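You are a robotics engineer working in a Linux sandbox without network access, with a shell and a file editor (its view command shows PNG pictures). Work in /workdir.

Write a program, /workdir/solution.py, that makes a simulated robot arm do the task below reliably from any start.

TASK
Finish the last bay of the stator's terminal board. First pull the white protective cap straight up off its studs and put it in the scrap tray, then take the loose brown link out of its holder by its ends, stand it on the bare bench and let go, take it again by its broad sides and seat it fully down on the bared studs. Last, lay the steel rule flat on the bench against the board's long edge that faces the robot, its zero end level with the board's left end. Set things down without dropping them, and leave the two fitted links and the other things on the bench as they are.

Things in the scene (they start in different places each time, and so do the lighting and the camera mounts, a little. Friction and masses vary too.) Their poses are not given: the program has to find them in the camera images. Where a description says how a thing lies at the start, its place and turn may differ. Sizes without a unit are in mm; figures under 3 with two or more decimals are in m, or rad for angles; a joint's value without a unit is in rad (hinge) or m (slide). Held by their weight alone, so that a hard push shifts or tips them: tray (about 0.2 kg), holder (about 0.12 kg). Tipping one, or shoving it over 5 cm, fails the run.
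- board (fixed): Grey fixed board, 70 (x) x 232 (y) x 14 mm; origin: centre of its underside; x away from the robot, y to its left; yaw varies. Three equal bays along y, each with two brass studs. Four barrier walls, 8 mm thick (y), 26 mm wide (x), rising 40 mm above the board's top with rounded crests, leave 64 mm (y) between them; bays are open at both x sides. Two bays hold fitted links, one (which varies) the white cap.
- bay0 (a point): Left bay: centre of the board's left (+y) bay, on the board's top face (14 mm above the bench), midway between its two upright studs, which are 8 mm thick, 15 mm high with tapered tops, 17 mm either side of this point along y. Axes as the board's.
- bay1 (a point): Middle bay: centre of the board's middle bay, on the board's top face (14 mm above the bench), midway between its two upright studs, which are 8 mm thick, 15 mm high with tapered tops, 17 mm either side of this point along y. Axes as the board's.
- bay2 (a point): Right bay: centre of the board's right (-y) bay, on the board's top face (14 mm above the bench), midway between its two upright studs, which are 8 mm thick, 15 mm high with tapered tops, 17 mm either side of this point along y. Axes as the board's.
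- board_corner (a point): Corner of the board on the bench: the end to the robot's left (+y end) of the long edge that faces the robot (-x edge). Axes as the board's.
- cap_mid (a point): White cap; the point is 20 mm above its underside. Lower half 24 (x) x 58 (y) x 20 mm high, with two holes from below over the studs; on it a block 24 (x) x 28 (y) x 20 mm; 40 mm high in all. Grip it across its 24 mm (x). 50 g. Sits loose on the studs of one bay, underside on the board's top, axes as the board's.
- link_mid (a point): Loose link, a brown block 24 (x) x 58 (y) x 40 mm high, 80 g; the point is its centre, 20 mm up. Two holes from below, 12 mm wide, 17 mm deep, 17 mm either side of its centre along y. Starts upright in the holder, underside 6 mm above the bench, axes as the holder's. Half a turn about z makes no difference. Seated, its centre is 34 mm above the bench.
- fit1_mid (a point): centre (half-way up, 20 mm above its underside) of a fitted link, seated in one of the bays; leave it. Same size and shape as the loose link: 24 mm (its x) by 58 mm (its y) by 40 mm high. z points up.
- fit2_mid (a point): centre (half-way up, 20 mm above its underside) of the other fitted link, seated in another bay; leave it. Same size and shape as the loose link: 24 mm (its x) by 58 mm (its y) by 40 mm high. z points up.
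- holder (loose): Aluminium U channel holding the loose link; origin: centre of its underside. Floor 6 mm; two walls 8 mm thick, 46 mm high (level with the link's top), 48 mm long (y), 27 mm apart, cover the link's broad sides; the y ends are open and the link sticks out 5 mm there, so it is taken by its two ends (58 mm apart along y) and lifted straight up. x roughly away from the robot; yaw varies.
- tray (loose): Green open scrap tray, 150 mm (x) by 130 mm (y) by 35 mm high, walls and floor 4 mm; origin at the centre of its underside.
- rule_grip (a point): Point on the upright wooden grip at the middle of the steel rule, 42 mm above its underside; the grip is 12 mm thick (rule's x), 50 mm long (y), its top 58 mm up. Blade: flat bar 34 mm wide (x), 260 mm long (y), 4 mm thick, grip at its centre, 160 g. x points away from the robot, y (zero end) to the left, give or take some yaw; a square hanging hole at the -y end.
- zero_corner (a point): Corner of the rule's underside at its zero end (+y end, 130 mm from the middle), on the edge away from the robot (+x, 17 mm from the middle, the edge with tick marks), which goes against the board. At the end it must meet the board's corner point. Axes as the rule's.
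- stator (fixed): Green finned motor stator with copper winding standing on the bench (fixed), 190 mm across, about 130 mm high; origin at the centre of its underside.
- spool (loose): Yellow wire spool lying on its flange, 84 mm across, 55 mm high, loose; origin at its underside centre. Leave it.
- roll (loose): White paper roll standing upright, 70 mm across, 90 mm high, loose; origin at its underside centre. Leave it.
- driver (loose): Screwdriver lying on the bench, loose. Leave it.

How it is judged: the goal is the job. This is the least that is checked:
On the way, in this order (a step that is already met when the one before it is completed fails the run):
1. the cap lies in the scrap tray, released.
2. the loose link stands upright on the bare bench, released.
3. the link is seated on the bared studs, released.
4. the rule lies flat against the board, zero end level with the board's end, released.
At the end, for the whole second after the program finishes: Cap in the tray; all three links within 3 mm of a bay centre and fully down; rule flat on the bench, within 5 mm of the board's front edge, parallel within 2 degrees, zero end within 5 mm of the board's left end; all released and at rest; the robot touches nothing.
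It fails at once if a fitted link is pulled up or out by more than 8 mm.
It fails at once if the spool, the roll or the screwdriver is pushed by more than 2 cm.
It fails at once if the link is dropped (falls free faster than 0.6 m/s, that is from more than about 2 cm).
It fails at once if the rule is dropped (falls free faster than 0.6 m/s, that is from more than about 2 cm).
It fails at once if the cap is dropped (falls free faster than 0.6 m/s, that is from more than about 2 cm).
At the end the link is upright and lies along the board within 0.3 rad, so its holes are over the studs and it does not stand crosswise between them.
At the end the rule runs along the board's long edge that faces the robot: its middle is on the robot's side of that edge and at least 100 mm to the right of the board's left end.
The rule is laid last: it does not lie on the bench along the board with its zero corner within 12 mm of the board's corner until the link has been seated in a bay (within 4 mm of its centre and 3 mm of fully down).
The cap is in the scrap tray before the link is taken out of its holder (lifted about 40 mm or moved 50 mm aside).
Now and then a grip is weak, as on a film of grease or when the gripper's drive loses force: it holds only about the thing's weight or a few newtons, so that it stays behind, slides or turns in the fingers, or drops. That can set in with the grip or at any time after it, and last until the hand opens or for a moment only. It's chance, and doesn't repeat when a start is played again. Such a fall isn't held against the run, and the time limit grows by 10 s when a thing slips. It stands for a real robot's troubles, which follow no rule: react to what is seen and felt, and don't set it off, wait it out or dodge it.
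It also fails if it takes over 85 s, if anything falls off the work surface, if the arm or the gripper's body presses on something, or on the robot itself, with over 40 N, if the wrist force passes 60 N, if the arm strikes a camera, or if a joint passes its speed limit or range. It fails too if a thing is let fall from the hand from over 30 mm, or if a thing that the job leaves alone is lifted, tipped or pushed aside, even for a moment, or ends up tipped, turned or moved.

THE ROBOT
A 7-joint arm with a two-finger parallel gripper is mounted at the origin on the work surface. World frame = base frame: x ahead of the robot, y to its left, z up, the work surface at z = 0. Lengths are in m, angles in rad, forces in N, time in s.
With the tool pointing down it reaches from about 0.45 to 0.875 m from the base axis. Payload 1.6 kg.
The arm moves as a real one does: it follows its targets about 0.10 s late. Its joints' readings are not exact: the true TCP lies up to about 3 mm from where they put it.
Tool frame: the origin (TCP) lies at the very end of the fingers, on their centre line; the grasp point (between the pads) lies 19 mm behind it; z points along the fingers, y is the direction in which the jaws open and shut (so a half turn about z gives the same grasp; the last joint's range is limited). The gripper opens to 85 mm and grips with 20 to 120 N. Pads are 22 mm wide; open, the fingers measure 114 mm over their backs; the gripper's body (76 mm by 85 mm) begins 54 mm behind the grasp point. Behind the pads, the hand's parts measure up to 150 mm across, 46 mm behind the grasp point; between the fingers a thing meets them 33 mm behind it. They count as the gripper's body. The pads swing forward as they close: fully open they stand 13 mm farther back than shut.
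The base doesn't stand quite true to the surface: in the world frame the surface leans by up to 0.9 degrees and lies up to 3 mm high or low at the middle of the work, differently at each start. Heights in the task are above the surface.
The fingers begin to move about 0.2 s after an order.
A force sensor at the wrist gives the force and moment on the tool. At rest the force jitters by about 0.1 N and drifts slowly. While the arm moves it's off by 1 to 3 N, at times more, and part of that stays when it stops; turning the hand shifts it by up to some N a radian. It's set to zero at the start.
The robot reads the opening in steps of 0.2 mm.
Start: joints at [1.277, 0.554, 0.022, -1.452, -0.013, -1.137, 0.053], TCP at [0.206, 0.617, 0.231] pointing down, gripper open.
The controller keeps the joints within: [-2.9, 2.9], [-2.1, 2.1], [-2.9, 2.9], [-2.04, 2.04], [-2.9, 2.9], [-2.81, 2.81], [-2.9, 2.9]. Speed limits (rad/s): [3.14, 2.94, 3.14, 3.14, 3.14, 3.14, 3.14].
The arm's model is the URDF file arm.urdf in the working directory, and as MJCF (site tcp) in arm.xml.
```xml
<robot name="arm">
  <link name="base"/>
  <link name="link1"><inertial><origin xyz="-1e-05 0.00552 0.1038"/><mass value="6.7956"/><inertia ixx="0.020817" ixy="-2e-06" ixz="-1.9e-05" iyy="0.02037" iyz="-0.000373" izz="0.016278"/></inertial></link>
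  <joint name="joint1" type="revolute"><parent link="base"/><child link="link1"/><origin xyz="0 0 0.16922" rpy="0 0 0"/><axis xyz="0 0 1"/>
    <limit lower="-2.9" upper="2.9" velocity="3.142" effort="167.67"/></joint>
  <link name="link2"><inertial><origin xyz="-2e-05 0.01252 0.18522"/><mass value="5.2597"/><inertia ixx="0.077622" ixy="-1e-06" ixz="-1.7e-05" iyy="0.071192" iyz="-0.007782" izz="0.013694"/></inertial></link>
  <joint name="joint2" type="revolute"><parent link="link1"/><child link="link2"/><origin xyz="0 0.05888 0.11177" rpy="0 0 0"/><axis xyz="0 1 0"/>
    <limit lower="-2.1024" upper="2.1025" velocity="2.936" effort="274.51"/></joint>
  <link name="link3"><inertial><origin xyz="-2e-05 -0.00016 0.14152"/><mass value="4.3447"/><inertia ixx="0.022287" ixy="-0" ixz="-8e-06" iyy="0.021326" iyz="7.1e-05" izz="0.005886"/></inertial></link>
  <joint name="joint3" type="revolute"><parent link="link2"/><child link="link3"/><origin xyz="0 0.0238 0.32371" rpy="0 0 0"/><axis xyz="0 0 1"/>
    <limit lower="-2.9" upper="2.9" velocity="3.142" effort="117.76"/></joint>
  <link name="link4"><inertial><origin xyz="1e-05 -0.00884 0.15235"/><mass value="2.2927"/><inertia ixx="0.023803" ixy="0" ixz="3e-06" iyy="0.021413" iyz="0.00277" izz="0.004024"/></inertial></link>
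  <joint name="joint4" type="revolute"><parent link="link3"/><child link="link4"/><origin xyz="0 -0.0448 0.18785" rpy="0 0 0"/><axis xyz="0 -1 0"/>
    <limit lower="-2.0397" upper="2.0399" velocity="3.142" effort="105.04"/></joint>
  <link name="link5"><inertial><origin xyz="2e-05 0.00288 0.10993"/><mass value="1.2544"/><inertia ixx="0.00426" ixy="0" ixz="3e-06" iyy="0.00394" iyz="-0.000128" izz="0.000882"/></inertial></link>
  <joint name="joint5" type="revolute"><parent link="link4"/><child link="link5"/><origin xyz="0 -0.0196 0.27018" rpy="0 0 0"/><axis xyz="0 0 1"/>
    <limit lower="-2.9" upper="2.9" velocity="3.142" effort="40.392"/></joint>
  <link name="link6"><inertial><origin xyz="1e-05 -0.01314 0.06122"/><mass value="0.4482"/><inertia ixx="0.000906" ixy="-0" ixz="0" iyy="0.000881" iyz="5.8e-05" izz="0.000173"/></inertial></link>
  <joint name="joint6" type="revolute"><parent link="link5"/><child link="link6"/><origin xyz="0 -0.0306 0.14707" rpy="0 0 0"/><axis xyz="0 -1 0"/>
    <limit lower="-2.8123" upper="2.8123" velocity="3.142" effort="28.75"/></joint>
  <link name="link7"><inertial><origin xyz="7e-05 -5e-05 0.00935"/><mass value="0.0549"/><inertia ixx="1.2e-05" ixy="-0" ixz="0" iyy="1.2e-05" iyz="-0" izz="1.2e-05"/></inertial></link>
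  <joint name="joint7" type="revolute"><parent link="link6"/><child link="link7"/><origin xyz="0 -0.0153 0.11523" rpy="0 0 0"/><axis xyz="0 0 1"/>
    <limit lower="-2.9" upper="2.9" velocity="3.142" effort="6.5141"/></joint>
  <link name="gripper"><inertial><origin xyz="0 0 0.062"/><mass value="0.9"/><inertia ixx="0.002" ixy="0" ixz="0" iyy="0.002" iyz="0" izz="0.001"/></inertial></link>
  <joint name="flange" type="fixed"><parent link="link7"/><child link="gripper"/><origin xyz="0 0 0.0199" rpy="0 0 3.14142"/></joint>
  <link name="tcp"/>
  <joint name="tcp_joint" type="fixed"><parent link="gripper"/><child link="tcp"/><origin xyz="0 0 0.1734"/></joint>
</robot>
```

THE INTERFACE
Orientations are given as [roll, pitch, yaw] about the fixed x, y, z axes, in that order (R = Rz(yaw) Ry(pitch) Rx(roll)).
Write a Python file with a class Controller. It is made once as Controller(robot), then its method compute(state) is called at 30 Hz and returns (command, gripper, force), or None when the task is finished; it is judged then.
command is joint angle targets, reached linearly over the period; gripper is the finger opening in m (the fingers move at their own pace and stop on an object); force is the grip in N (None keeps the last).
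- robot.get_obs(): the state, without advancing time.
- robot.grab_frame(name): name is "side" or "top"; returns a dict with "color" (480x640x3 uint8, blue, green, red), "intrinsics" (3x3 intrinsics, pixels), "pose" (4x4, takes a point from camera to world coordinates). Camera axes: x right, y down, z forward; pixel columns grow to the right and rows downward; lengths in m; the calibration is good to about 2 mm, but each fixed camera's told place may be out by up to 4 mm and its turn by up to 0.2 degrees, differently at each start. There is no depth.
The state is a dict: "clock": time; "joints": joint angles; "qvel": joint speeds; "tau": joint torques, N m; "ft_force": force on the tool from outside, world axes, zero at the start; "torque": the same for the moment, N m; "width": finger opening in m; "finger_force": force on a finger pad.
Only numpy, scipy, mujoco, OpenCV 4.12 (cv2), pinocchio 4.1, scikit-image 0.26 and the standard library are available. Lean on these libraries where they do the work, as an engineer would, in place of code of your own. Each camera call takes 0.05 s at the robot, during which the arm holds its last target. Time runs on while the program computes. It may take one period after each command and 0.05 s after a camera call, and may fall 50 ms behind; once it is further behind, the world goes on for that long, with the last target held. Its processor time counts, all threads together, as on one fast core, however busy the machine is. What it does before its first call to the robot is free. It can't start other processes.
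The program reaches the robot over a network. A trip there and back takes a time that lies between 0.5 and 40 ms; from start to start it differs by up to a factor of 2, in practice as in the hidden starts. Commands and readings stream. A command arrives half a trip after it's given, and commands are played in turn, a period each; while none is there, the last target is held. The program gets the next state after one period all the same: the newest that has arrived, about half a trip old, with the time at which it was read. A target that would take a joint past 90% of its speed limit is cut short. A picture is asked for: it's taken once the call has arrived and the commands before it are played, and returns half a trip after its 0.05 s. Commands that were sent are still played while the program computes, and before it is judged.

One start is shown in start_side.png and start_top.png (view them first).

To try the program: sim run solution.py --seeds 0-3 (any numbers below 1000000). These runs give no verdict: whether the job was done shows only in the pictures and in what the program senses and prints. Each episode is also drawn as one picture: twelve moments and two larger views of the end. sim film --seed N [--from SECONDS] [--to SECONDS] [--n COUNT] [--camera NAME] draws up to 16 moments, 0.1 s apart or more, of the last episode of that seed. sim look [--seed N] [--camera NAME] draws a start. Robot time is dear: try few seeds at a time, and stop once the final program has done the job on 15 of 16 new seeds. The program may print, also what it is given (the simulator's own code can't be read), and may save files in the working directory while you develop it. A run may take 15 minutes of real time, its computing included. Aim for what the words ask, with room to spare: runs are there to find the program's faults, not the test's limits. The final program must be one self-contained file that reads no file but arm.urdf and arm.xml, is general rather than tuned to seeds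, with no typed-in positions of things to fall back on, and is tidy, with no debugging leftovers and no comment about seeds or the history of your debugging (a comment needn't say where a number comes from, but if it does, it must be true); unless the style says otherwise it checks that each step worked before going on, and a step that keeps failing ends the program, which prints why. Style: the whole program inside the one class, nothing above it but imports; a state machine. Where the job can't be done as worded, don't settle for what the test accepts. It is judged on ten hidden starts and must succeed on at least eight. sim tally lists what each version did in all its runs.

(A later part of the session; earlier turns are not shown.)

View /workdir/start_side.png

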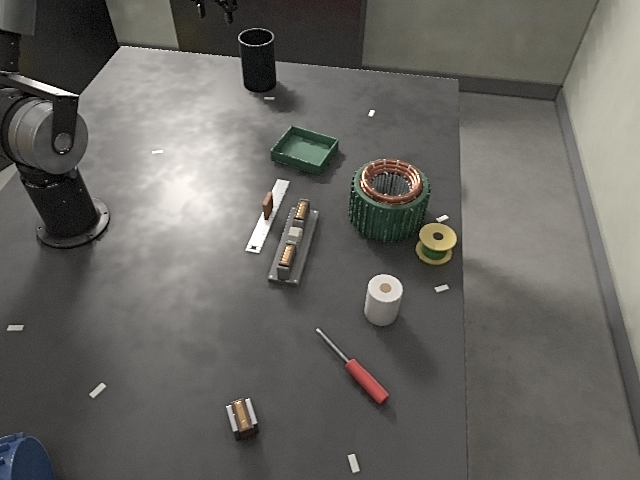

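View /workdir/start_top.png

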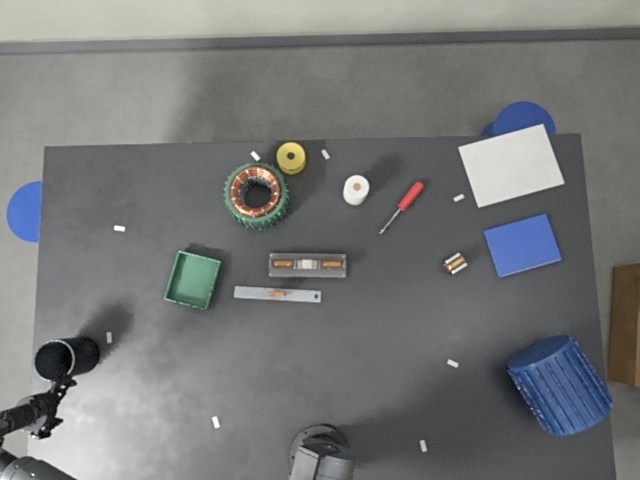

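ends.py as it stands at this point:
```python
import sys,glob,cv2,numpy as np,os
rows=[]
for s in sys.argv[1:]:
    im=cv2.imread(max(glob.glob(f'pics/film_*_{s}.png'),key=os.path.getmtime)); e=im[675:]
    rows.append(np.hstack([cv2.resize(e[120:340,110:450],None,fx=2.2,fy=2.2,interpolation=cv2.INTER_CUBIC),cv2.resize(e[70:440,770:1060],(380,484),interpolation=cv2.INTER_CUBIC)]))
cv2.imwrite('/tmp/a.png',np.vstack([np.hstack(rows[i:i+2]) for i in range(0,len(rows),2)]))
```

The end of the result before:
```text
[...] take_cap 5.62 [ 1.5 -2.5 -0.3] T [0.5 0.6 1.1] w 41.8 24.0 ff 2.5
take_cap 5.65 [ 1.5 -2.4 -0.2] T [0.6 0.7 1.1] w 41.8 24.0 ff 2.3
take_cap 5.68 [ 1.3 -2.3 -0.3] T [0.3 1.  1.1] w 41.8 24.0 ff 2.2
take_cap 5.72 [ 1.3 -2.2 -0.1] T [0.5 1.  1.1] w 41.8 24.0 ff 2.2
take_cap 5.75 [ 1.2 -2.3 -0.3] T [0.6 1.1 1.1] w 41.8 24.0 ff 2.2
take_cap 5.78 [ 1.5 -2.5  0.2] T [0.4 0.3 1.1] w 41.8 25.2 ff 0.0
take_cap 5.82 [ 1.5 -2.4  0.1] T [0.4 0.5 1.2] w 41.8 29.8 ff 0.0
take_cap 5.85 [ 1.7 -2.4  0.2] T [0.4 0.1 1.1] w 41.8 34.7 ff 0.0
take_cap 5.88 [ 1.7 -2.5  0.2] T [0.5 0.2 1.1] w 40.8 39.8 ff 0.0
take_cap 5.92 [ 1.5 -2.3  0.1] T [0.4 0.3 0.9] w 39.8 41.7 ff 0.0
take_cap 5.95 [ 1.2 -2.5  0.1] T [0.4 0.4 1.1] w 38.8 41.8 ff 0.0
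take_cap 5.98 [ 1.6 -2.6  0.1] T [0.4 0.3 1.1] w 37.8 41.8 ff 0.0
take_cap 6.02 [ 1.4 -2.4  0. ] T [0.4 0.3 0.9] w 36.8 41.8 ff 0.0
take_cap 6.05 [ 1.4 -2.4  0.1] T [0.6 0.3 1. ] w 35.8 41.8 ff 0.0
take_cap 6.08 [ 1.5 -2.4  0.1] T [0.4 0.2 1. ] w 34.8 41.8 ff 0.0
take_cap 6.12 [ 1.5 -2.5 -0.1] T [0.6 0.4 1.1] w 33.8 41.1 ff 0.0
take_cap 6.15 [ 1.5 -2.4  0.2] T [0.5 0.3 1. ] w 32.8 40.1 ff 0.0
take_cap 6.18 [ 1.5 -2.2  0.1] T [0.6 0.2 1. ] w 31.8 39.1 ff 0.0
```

```bash
cd /workdir; sim run dev.py --seeds 101 | grep -E "seed|weak|bin_cap"; sim run dev.py --seeds 103 | grep -E "seed|weak|bin_cap"
```

```text
seed 101: ran (10.28 s, 0.07 s of it while the program computed)
      8.9 s  bin_cap
seed 101 drawn, picture: /workdir/pics/film_72_101.png
seed 103: ran (10.34 s, 0.06 s of it while the program computed)
      9.0 s  bin_cap
seed 103 drawn, picture: /workdir/pics/film_73_103.png
```

```bash
cd /workdir; F='s  (take_cap|bin_cap|check_cap|stand_link|seat_link|lay_rule|check_rule|check_link|take_link_sides|take_rule|take_link_ends)$|printed|drawn'; md5sum solution.py; for r in 110 200-203 204-207; do sim run solution.py --seeds $r | tee -a /tmp/final.txt | grep -v -E "$F"; done; python ends.py 200 201 202 203 204 205 206 207
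```

View /tmp/a.png

```text
23453dc4e78b58b19c5fcd91541786df  solution.py
seed 110: ran (56.38 s)
  peaks (forces smoothed over 0.04 s; joint_speed as a share of its limit): {'wrist_N': 19.01, 'joint_speed': 0.59}
     35.1 s  the link stops 14 mm early
     37.8 s  the link stops 12 mm early
     41.8 s  the link stands -0.0 mm above its neighbour
     54.9 s  rule off by -0.3 mm across, -0.1 mm along, 0.3 deg
     54.9 s  done
1 run
seed 200: ran (56.13 s, 0.07 s of it while the program computed)
  peaks (forces smoothed over 0.04 s; joint_speed as a share of its limit): {'wrist_N': 19.22, 'joint_speed': 0.58}
     42.1 s  the link stands 0.5 mm above its neighbour
     54.7 s  rule off by -1.5 mm across, 2.8 mm along, 0.4 deg
     54.7 s  done
seed 201: ran (52.77 s, 0.05 s of it while the program computed)
  peaks (forces smoothed over 0.04 s; joint_speed as a share of its limit): {'wrist_N': 21.3, 'joint_speed': 0.59}
     38.9 s  the link stands -0.0 mm above its neighbour
     51.3 s  rule off by -0.7 mm across, 0.1 mm along, 0.1 deg
     51.3 s  done
seed 202: ran (53.9 s, 0.07 s of it while the program computed)
  peaks (forces smoothed over 0.04 s; joint_speed as a share of its limit): {'wrist_N': 23.19, 'joint_speed': 0.61}
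     40.2 s  the link stands 1.0 mm above its neighbour
     52.4 s  rule off by -1.3 mm across, 0.0 mm along, 0.5 deg
     52.4 s  done
seed 203: ran (53.63 s, 0.07 s of it while the program computed)
  peaks (forces smoothed over 0.04 s; joint_speed as a share of its limit): {'wrist_N': 22.3, 'joint_speed': 0.58}
     40.1 s  the link stands -1.0 mm above its neighbour
     52.2 s  rule off by -0.9 mm across, -0.3 mm along, 0.1 deg
     52.2 s  done
4 run
seed 204: ran (53.26 s, 0.07 s of it while the program computed)
  peaks (forces smoothed over 0.04 s; joint_speed as a share of its limit): {'wrist_N': 16.76, 'joint_speed': 0.6}
     38.8 s  the link stands 0.5 mm above its neighbour
     51.8 s  rule off by -0.9 mm across, 0.7 mm along, 0.0 deg
     51.8 s  done
seed 205: ran (54.43 s, 0.07 s of it while the program computed)
  peaks (forces smoothed over 0.04 s; joint_speed as a share of its limit): {'wrist_N': 16.46, 'joint_speed': 0.6}
     40.1 s  the link stands -0.0 mm above its neighbour
     53.0 s  rule off by -1.3 mm across, 0.8 mm along, 0.3 deg
     53.0 s  done
seed 206: ran (55.73 s, 0.07 s of it while the program computed)
  peaks (forces smoothed over 0.04 s; joint_speed as a share of its limit): {'wrist_N': 20.35, 'joint_speed': 0.6}
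     41.6 s  the link stands -0.5 mm above its neighbour
     54.2 s  rule off by -0.5 mm across, 0.1 mm along, 0.0 deg
     54.2 s  done
seed 207: ran (54.68 s, 0.07 s of it while the program computed)
  peaks (forces smoothed over 0.04 s; joint_speed as a share of its limit): {'wrist_N': 19.54, 'joint_speed': 0.57}
     40.3 s  the link stands -1.5 mm above its neighbour
     53.2 s  rule off by -1.7 mm across, 0.1 mm along, 0.3 deg
     53.2 s  done
4 run
```

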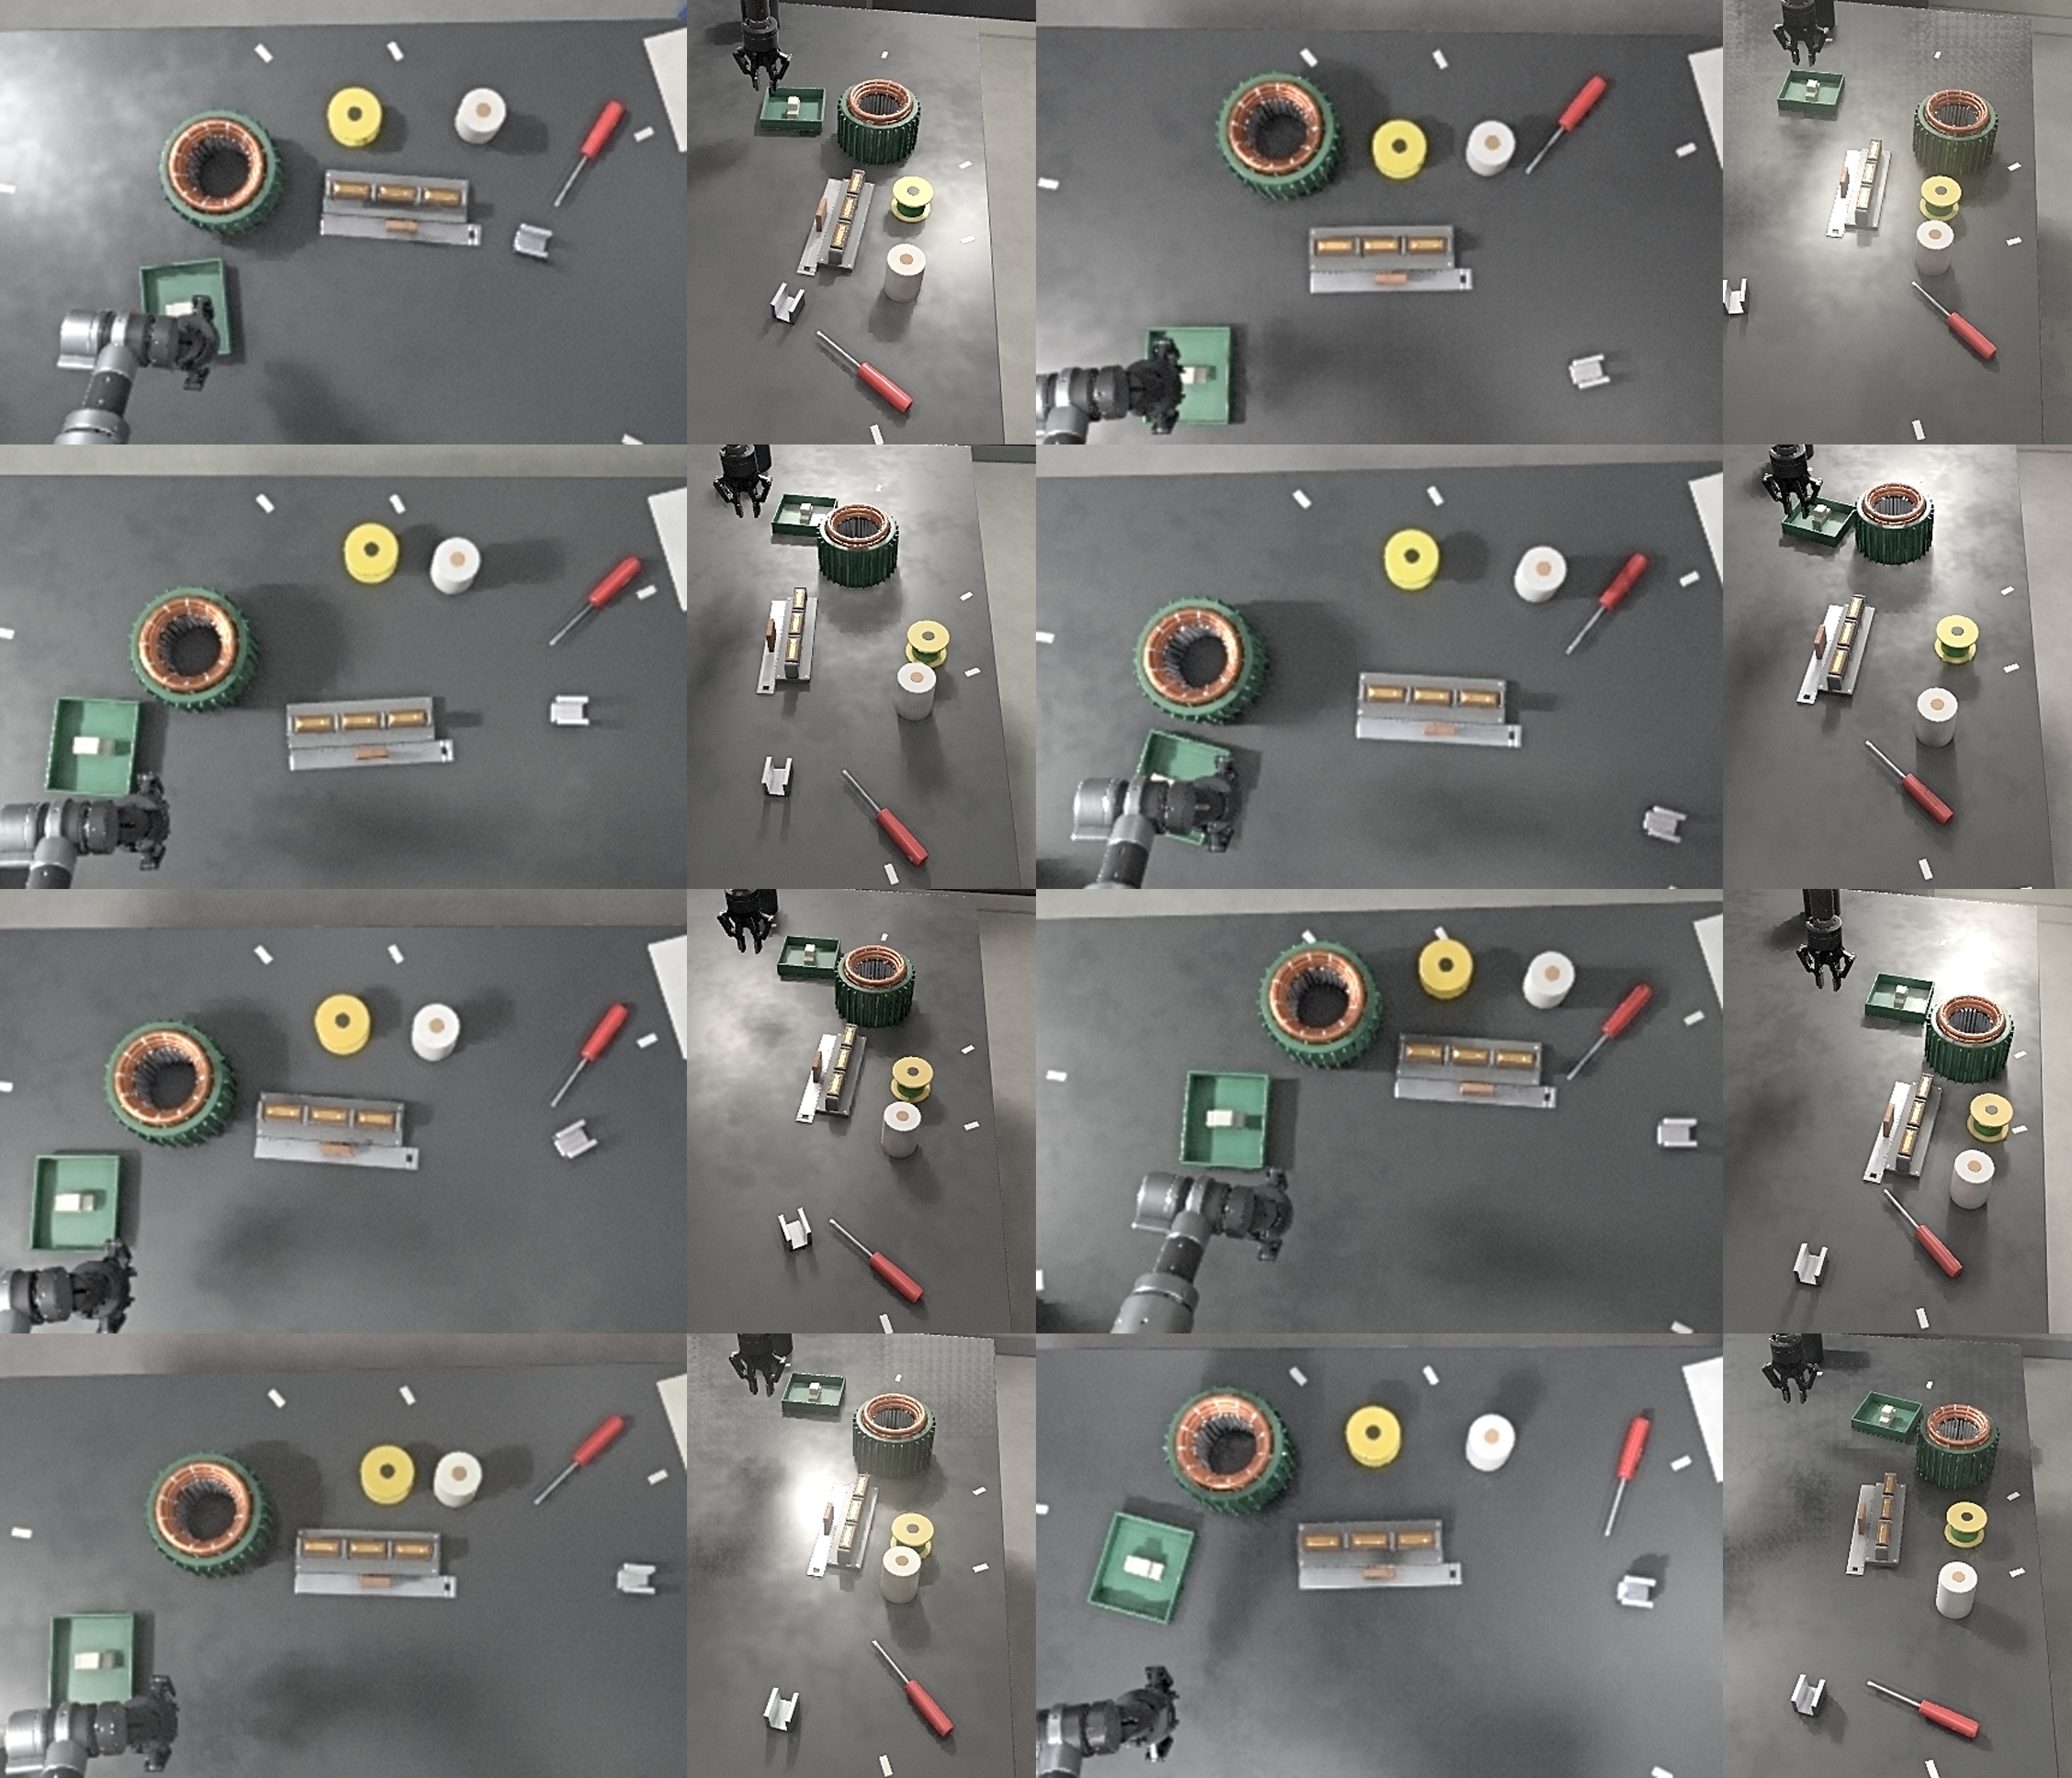

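```bash
cd /workdir; F='s  (take_cap|bin_cap|check_cap|stand_link|seat_link|lay_rule|check_rule|check_link|take_link_sides|take_rule|take_link_ends)$|printed|drawn'; for r in 208-211 212-215; do sim run solution.py --seeds $r | tee -a /tmp/final.txt | grep -v -E "$F"; done; python ends.py 208 209 210 211 212 213 214 215; md5sum solution.py
```

View /tmp/a.png

```text
seed 208: ran (63.26 s, 0.09 s of it while the program computed)
  peaks (forces smoothed over 0.04 s; joint_speed as a share of its limit): {'wrist_N': 15.76, 'joint_speed': 0.58}
     40.5 s  the link stands -3.5 mm above its neighbour
     44.9 s  the thing has slipped out of the fingers
     46.8 s  rule off by -203.3 mm across, -22.5 mm along, 7.2 deg
     61.8 s  rule off by -1.0 mm across, 0.6 mm along, 0.8 deg
     61.8 s  done
seed 209: ran (52.49 s, 0.07 s of it while the program computed)
  peaks (forces smoothed over 0.04 s; joint_speed as a share of its limit): {'wrist_N': 19.04, 'joint_speed': 0.58}
     38.7 s  the link stands -0.0 mm above its neighbour
     51.0 s  rule off by -0.5 mm across, -0.1 mm along, -0.1 deg
     51.0 s  done
seed 210: ran (55.87 s, 0.07 s of it while the program computed)
  peaks (forces smoothed over 0.04 s; joint_speed as a share of its limit): {'wrist_N': 20.44, 'joint_speed': 0.6}
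     41.0 s  the link stands -1.0 mm above its neighbour
     54.4 s  rule off by -0.8 mm across, 1.6 mm along, 0.1 deg
     54.4 s  done
seed 211: ran (52.48 s, 0.07 s of it while the program computed)
  peaks (forces smoothed over 0.04 s; joint_speed as a share of its limit): {'wrist_N': 20.58, 'joint_speed': 0.59}
     38.7 s  the link stands 1.0 mm above its neighbour
     51.0 s  rule off by -1.3 mm across, 0.5 mm along, 0.1 deg
     51.0 s  done
4 run
seed 212: ran (56.7 s, 0.05 s of it while the program computed)
  peaks (forces smoothed over 0.04 s; joint_speed as a share of its limit): {'wrist_N': 17.6, 'joint_speed': 0.58}
     43.2 s  the link stands -2.5 mm above its neighbour
     55.2 s  rule off by -1.0 mm across, 0.2 mm along, 0.1 deg
     55.2 s  done
seed 213: ran (55.48 s, 0.06 s of it while the program computed)
  peaks (forces smoothed over 0.04 s; joint_speed as a share of its limit): {'wrist_N': 17.79, 'joint_speed': 0.61}
     21.2 s  the grip is weak
     41.4 s  the link stands -0.5 mm above its neighbour
     54.0 s  rule off by -1.1 mm across, 1.4 mm along, 0.1 deg
     54.0 s  done
seed 214: ran (53.08 s)
  peaks (forces smoothed over 0.04 s; joint_speed as a share of its limit): {'wrist_N': 24.99, 'joint_speed': 0.61}
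     39.3 s  the link stands 1.0 mm above its neighbour
     51.6 s  rule off by -0.8 mm across, 0.4 mm along, 0.2 deg
     51.6 s  done
seed 215: ran (55.47 s, 0.05 s of it while the program computed)
  peaks (forces smoothed over 0.04 s; joint_speed as a share of its limit): {'wrist_N': 16.46, 'joint_speed': 0.58}
      5.6 s  the grip is weak
     41.7 s  the link stands 0.5 mm above its neighbour
     54.0 s  rule off by -1.6 mm across, 0.5 mm along, 0.1 deg
     54.0 s  done
4 run
23453dc4e78b58b19c5fcd91541786df  solution.py
```

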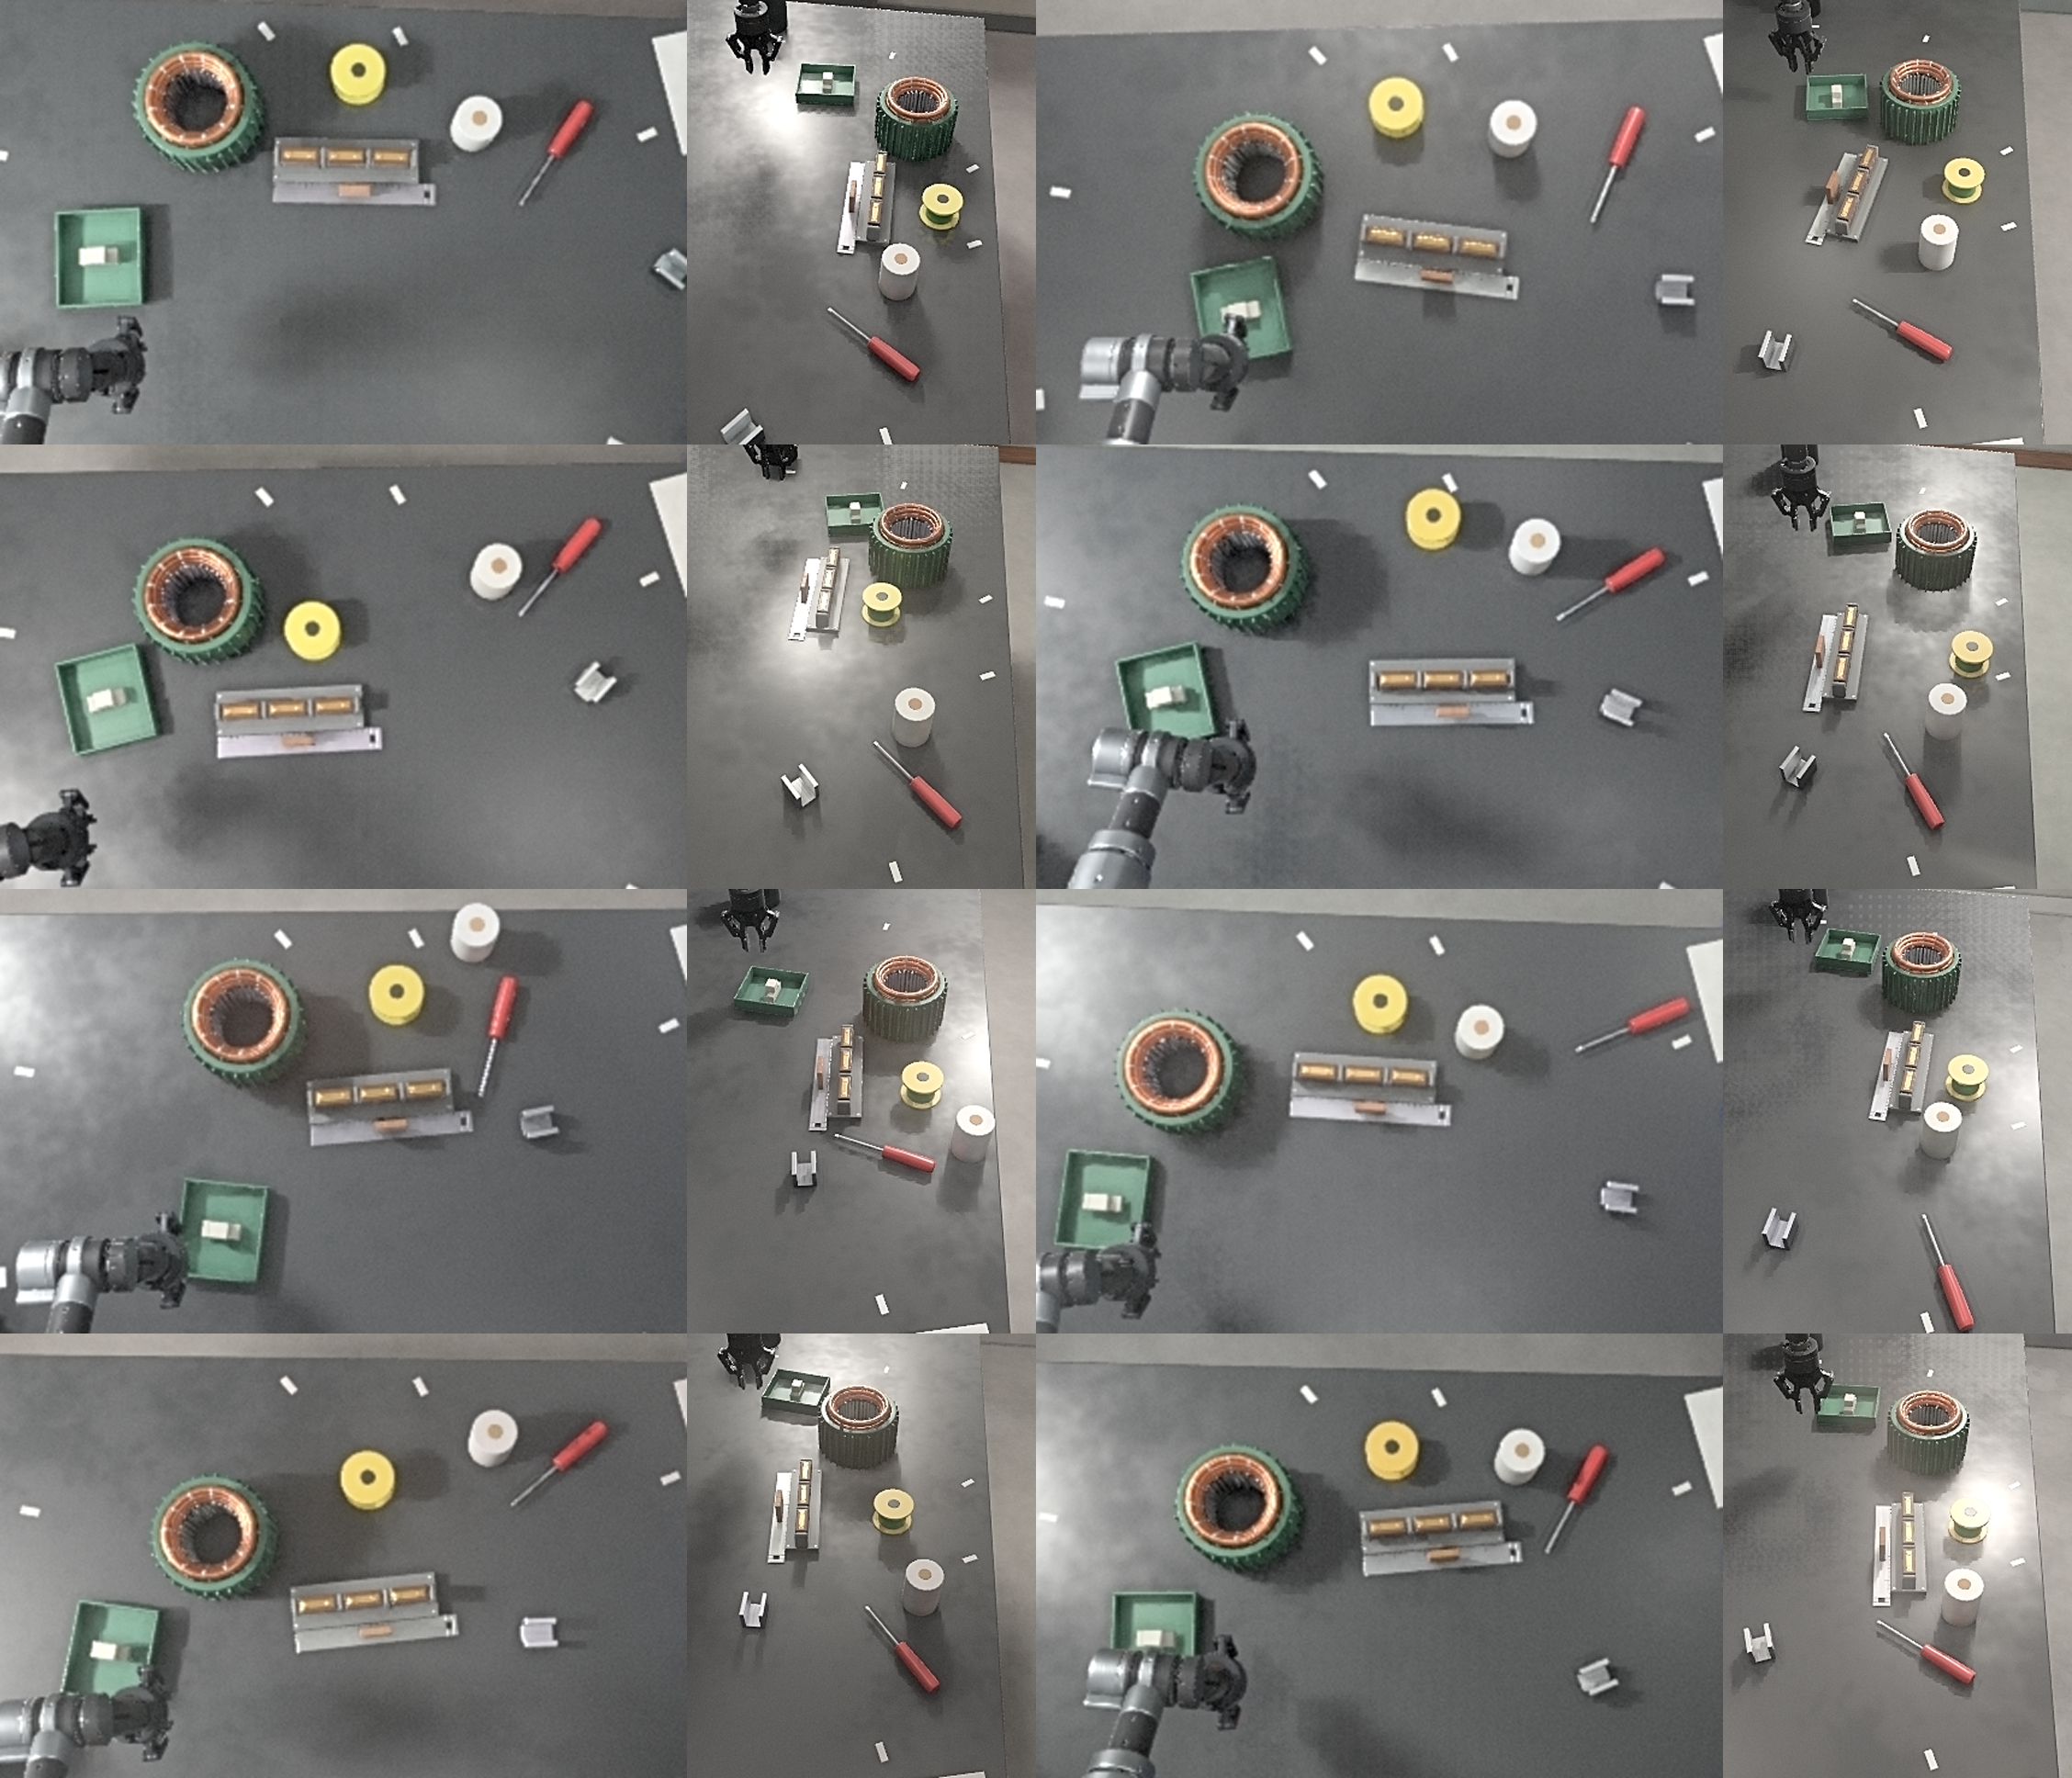

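```bash
cd /workdir; cp $(ls -t pics/film_*_208.png | head -1) /tmp/a.png; sim tally solution.py | tail -30; mkdir -p /tmp/scratch; for f in *.py *.sh data __pycache__; do [ $f != solution.py ] && mv $f /tmp/scratch/; done; ls; grep -n -i -E "seed|debug|pickle|open\(" solution.py; wc -l solution.py
```

View /tmp/a.png

```text
versions 1-7: 47 runs
version 8, dev.py: 2 runs, on seeds 0-1; peak wrist force 15 N, highest fall 0 mm, largest shift of a thing to be left alone 1 mm
version 9, dA.py: 1 runs, on seeds 2; peak wrist force 16 N, highest fall 68 mm, largest shift of a thing to be left alone 0 mm
version 10, dB.py: 1 runs, on seeds 5; peak wrist force 5 N, highest fall 70 mm, largest shift of a thing to be left alone 0 mm
version 11, dC.py: 1 runs, on seeds 7; peak wrist force 23 N, highest fall 56 mm, largest shift of a thing to be left alone 0 mm
version 12, dD.py: 1 runs, on seeds 6; peak wrist force 25 N, highest fall 2 mm, largest shift of a thing to be left alone 2 mm
version 13, dB.py: 2 runs, on seeds 4-5; peak wrist force 45 N, highest fall 70 mm, largest shift of a thing to be left alone 0 mm
version 14, dD.py: 1 runs, on seeds 8; peak wrist force 25 N, highest fall 0 mm, largest shift of a thing to be left alone 1 mm
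version 15, dev.py: 1 runs, on seeds 12; peak wrist force 21 N, highest fall 0 mm, largest shift of a thing to be left alone 0 mm
version 16, dev.py: 1 runs, on seeds 22; peak wrist force 15 N, highest fall 0 mm, largest shift of a thing to be left alone 0 mm
version 17, solution.py: 12 runs, on seeds 100-111; peak wrist force 26 N, highest fall 0 mm, largest shift of a thing to be left alone 1 mm
version 18, dev.py: 3 runs, on seeds 101,103; peak wrist force 9 N, highest fall 0 mm, largest shift of a thing to be left alone 0 mm
version 19, solution.py as it stands: 17 runs, on seeds 110,200-215; peak wrist force 25 N, highest fall 0 mm, largest shift of a thing to be left alone 2 mm
arm.urdf
arm.xml
pics
solution.py
start_side.png
start_top.png
539:            yield from self.open()
565:    def open(self):
608:        yield from self.open()
876 solution.py
mv: cannot stat '__pycache__': No such file or directory
```

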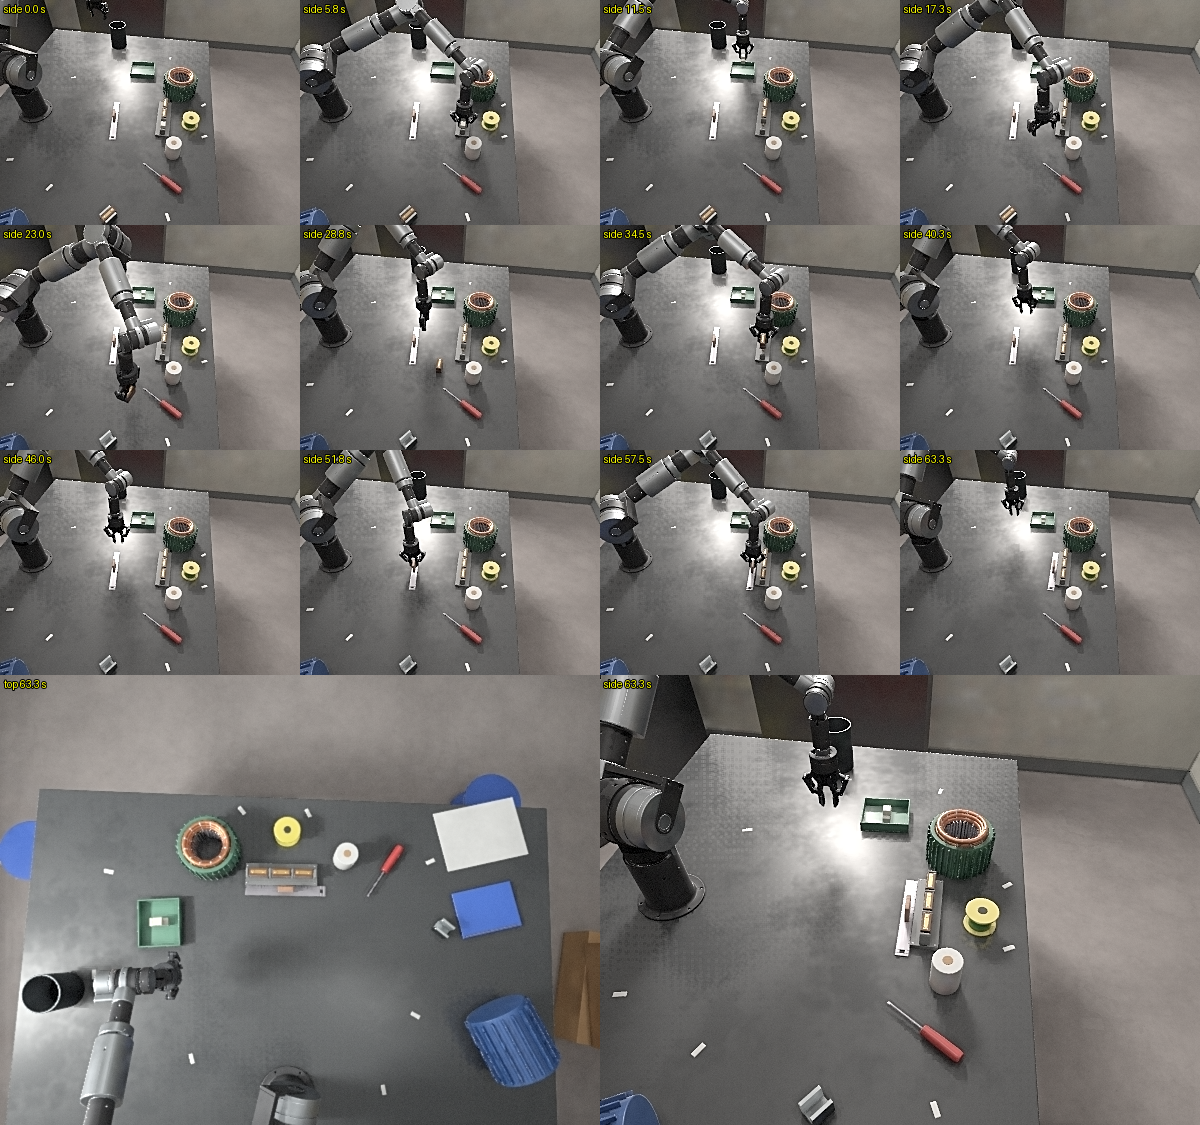

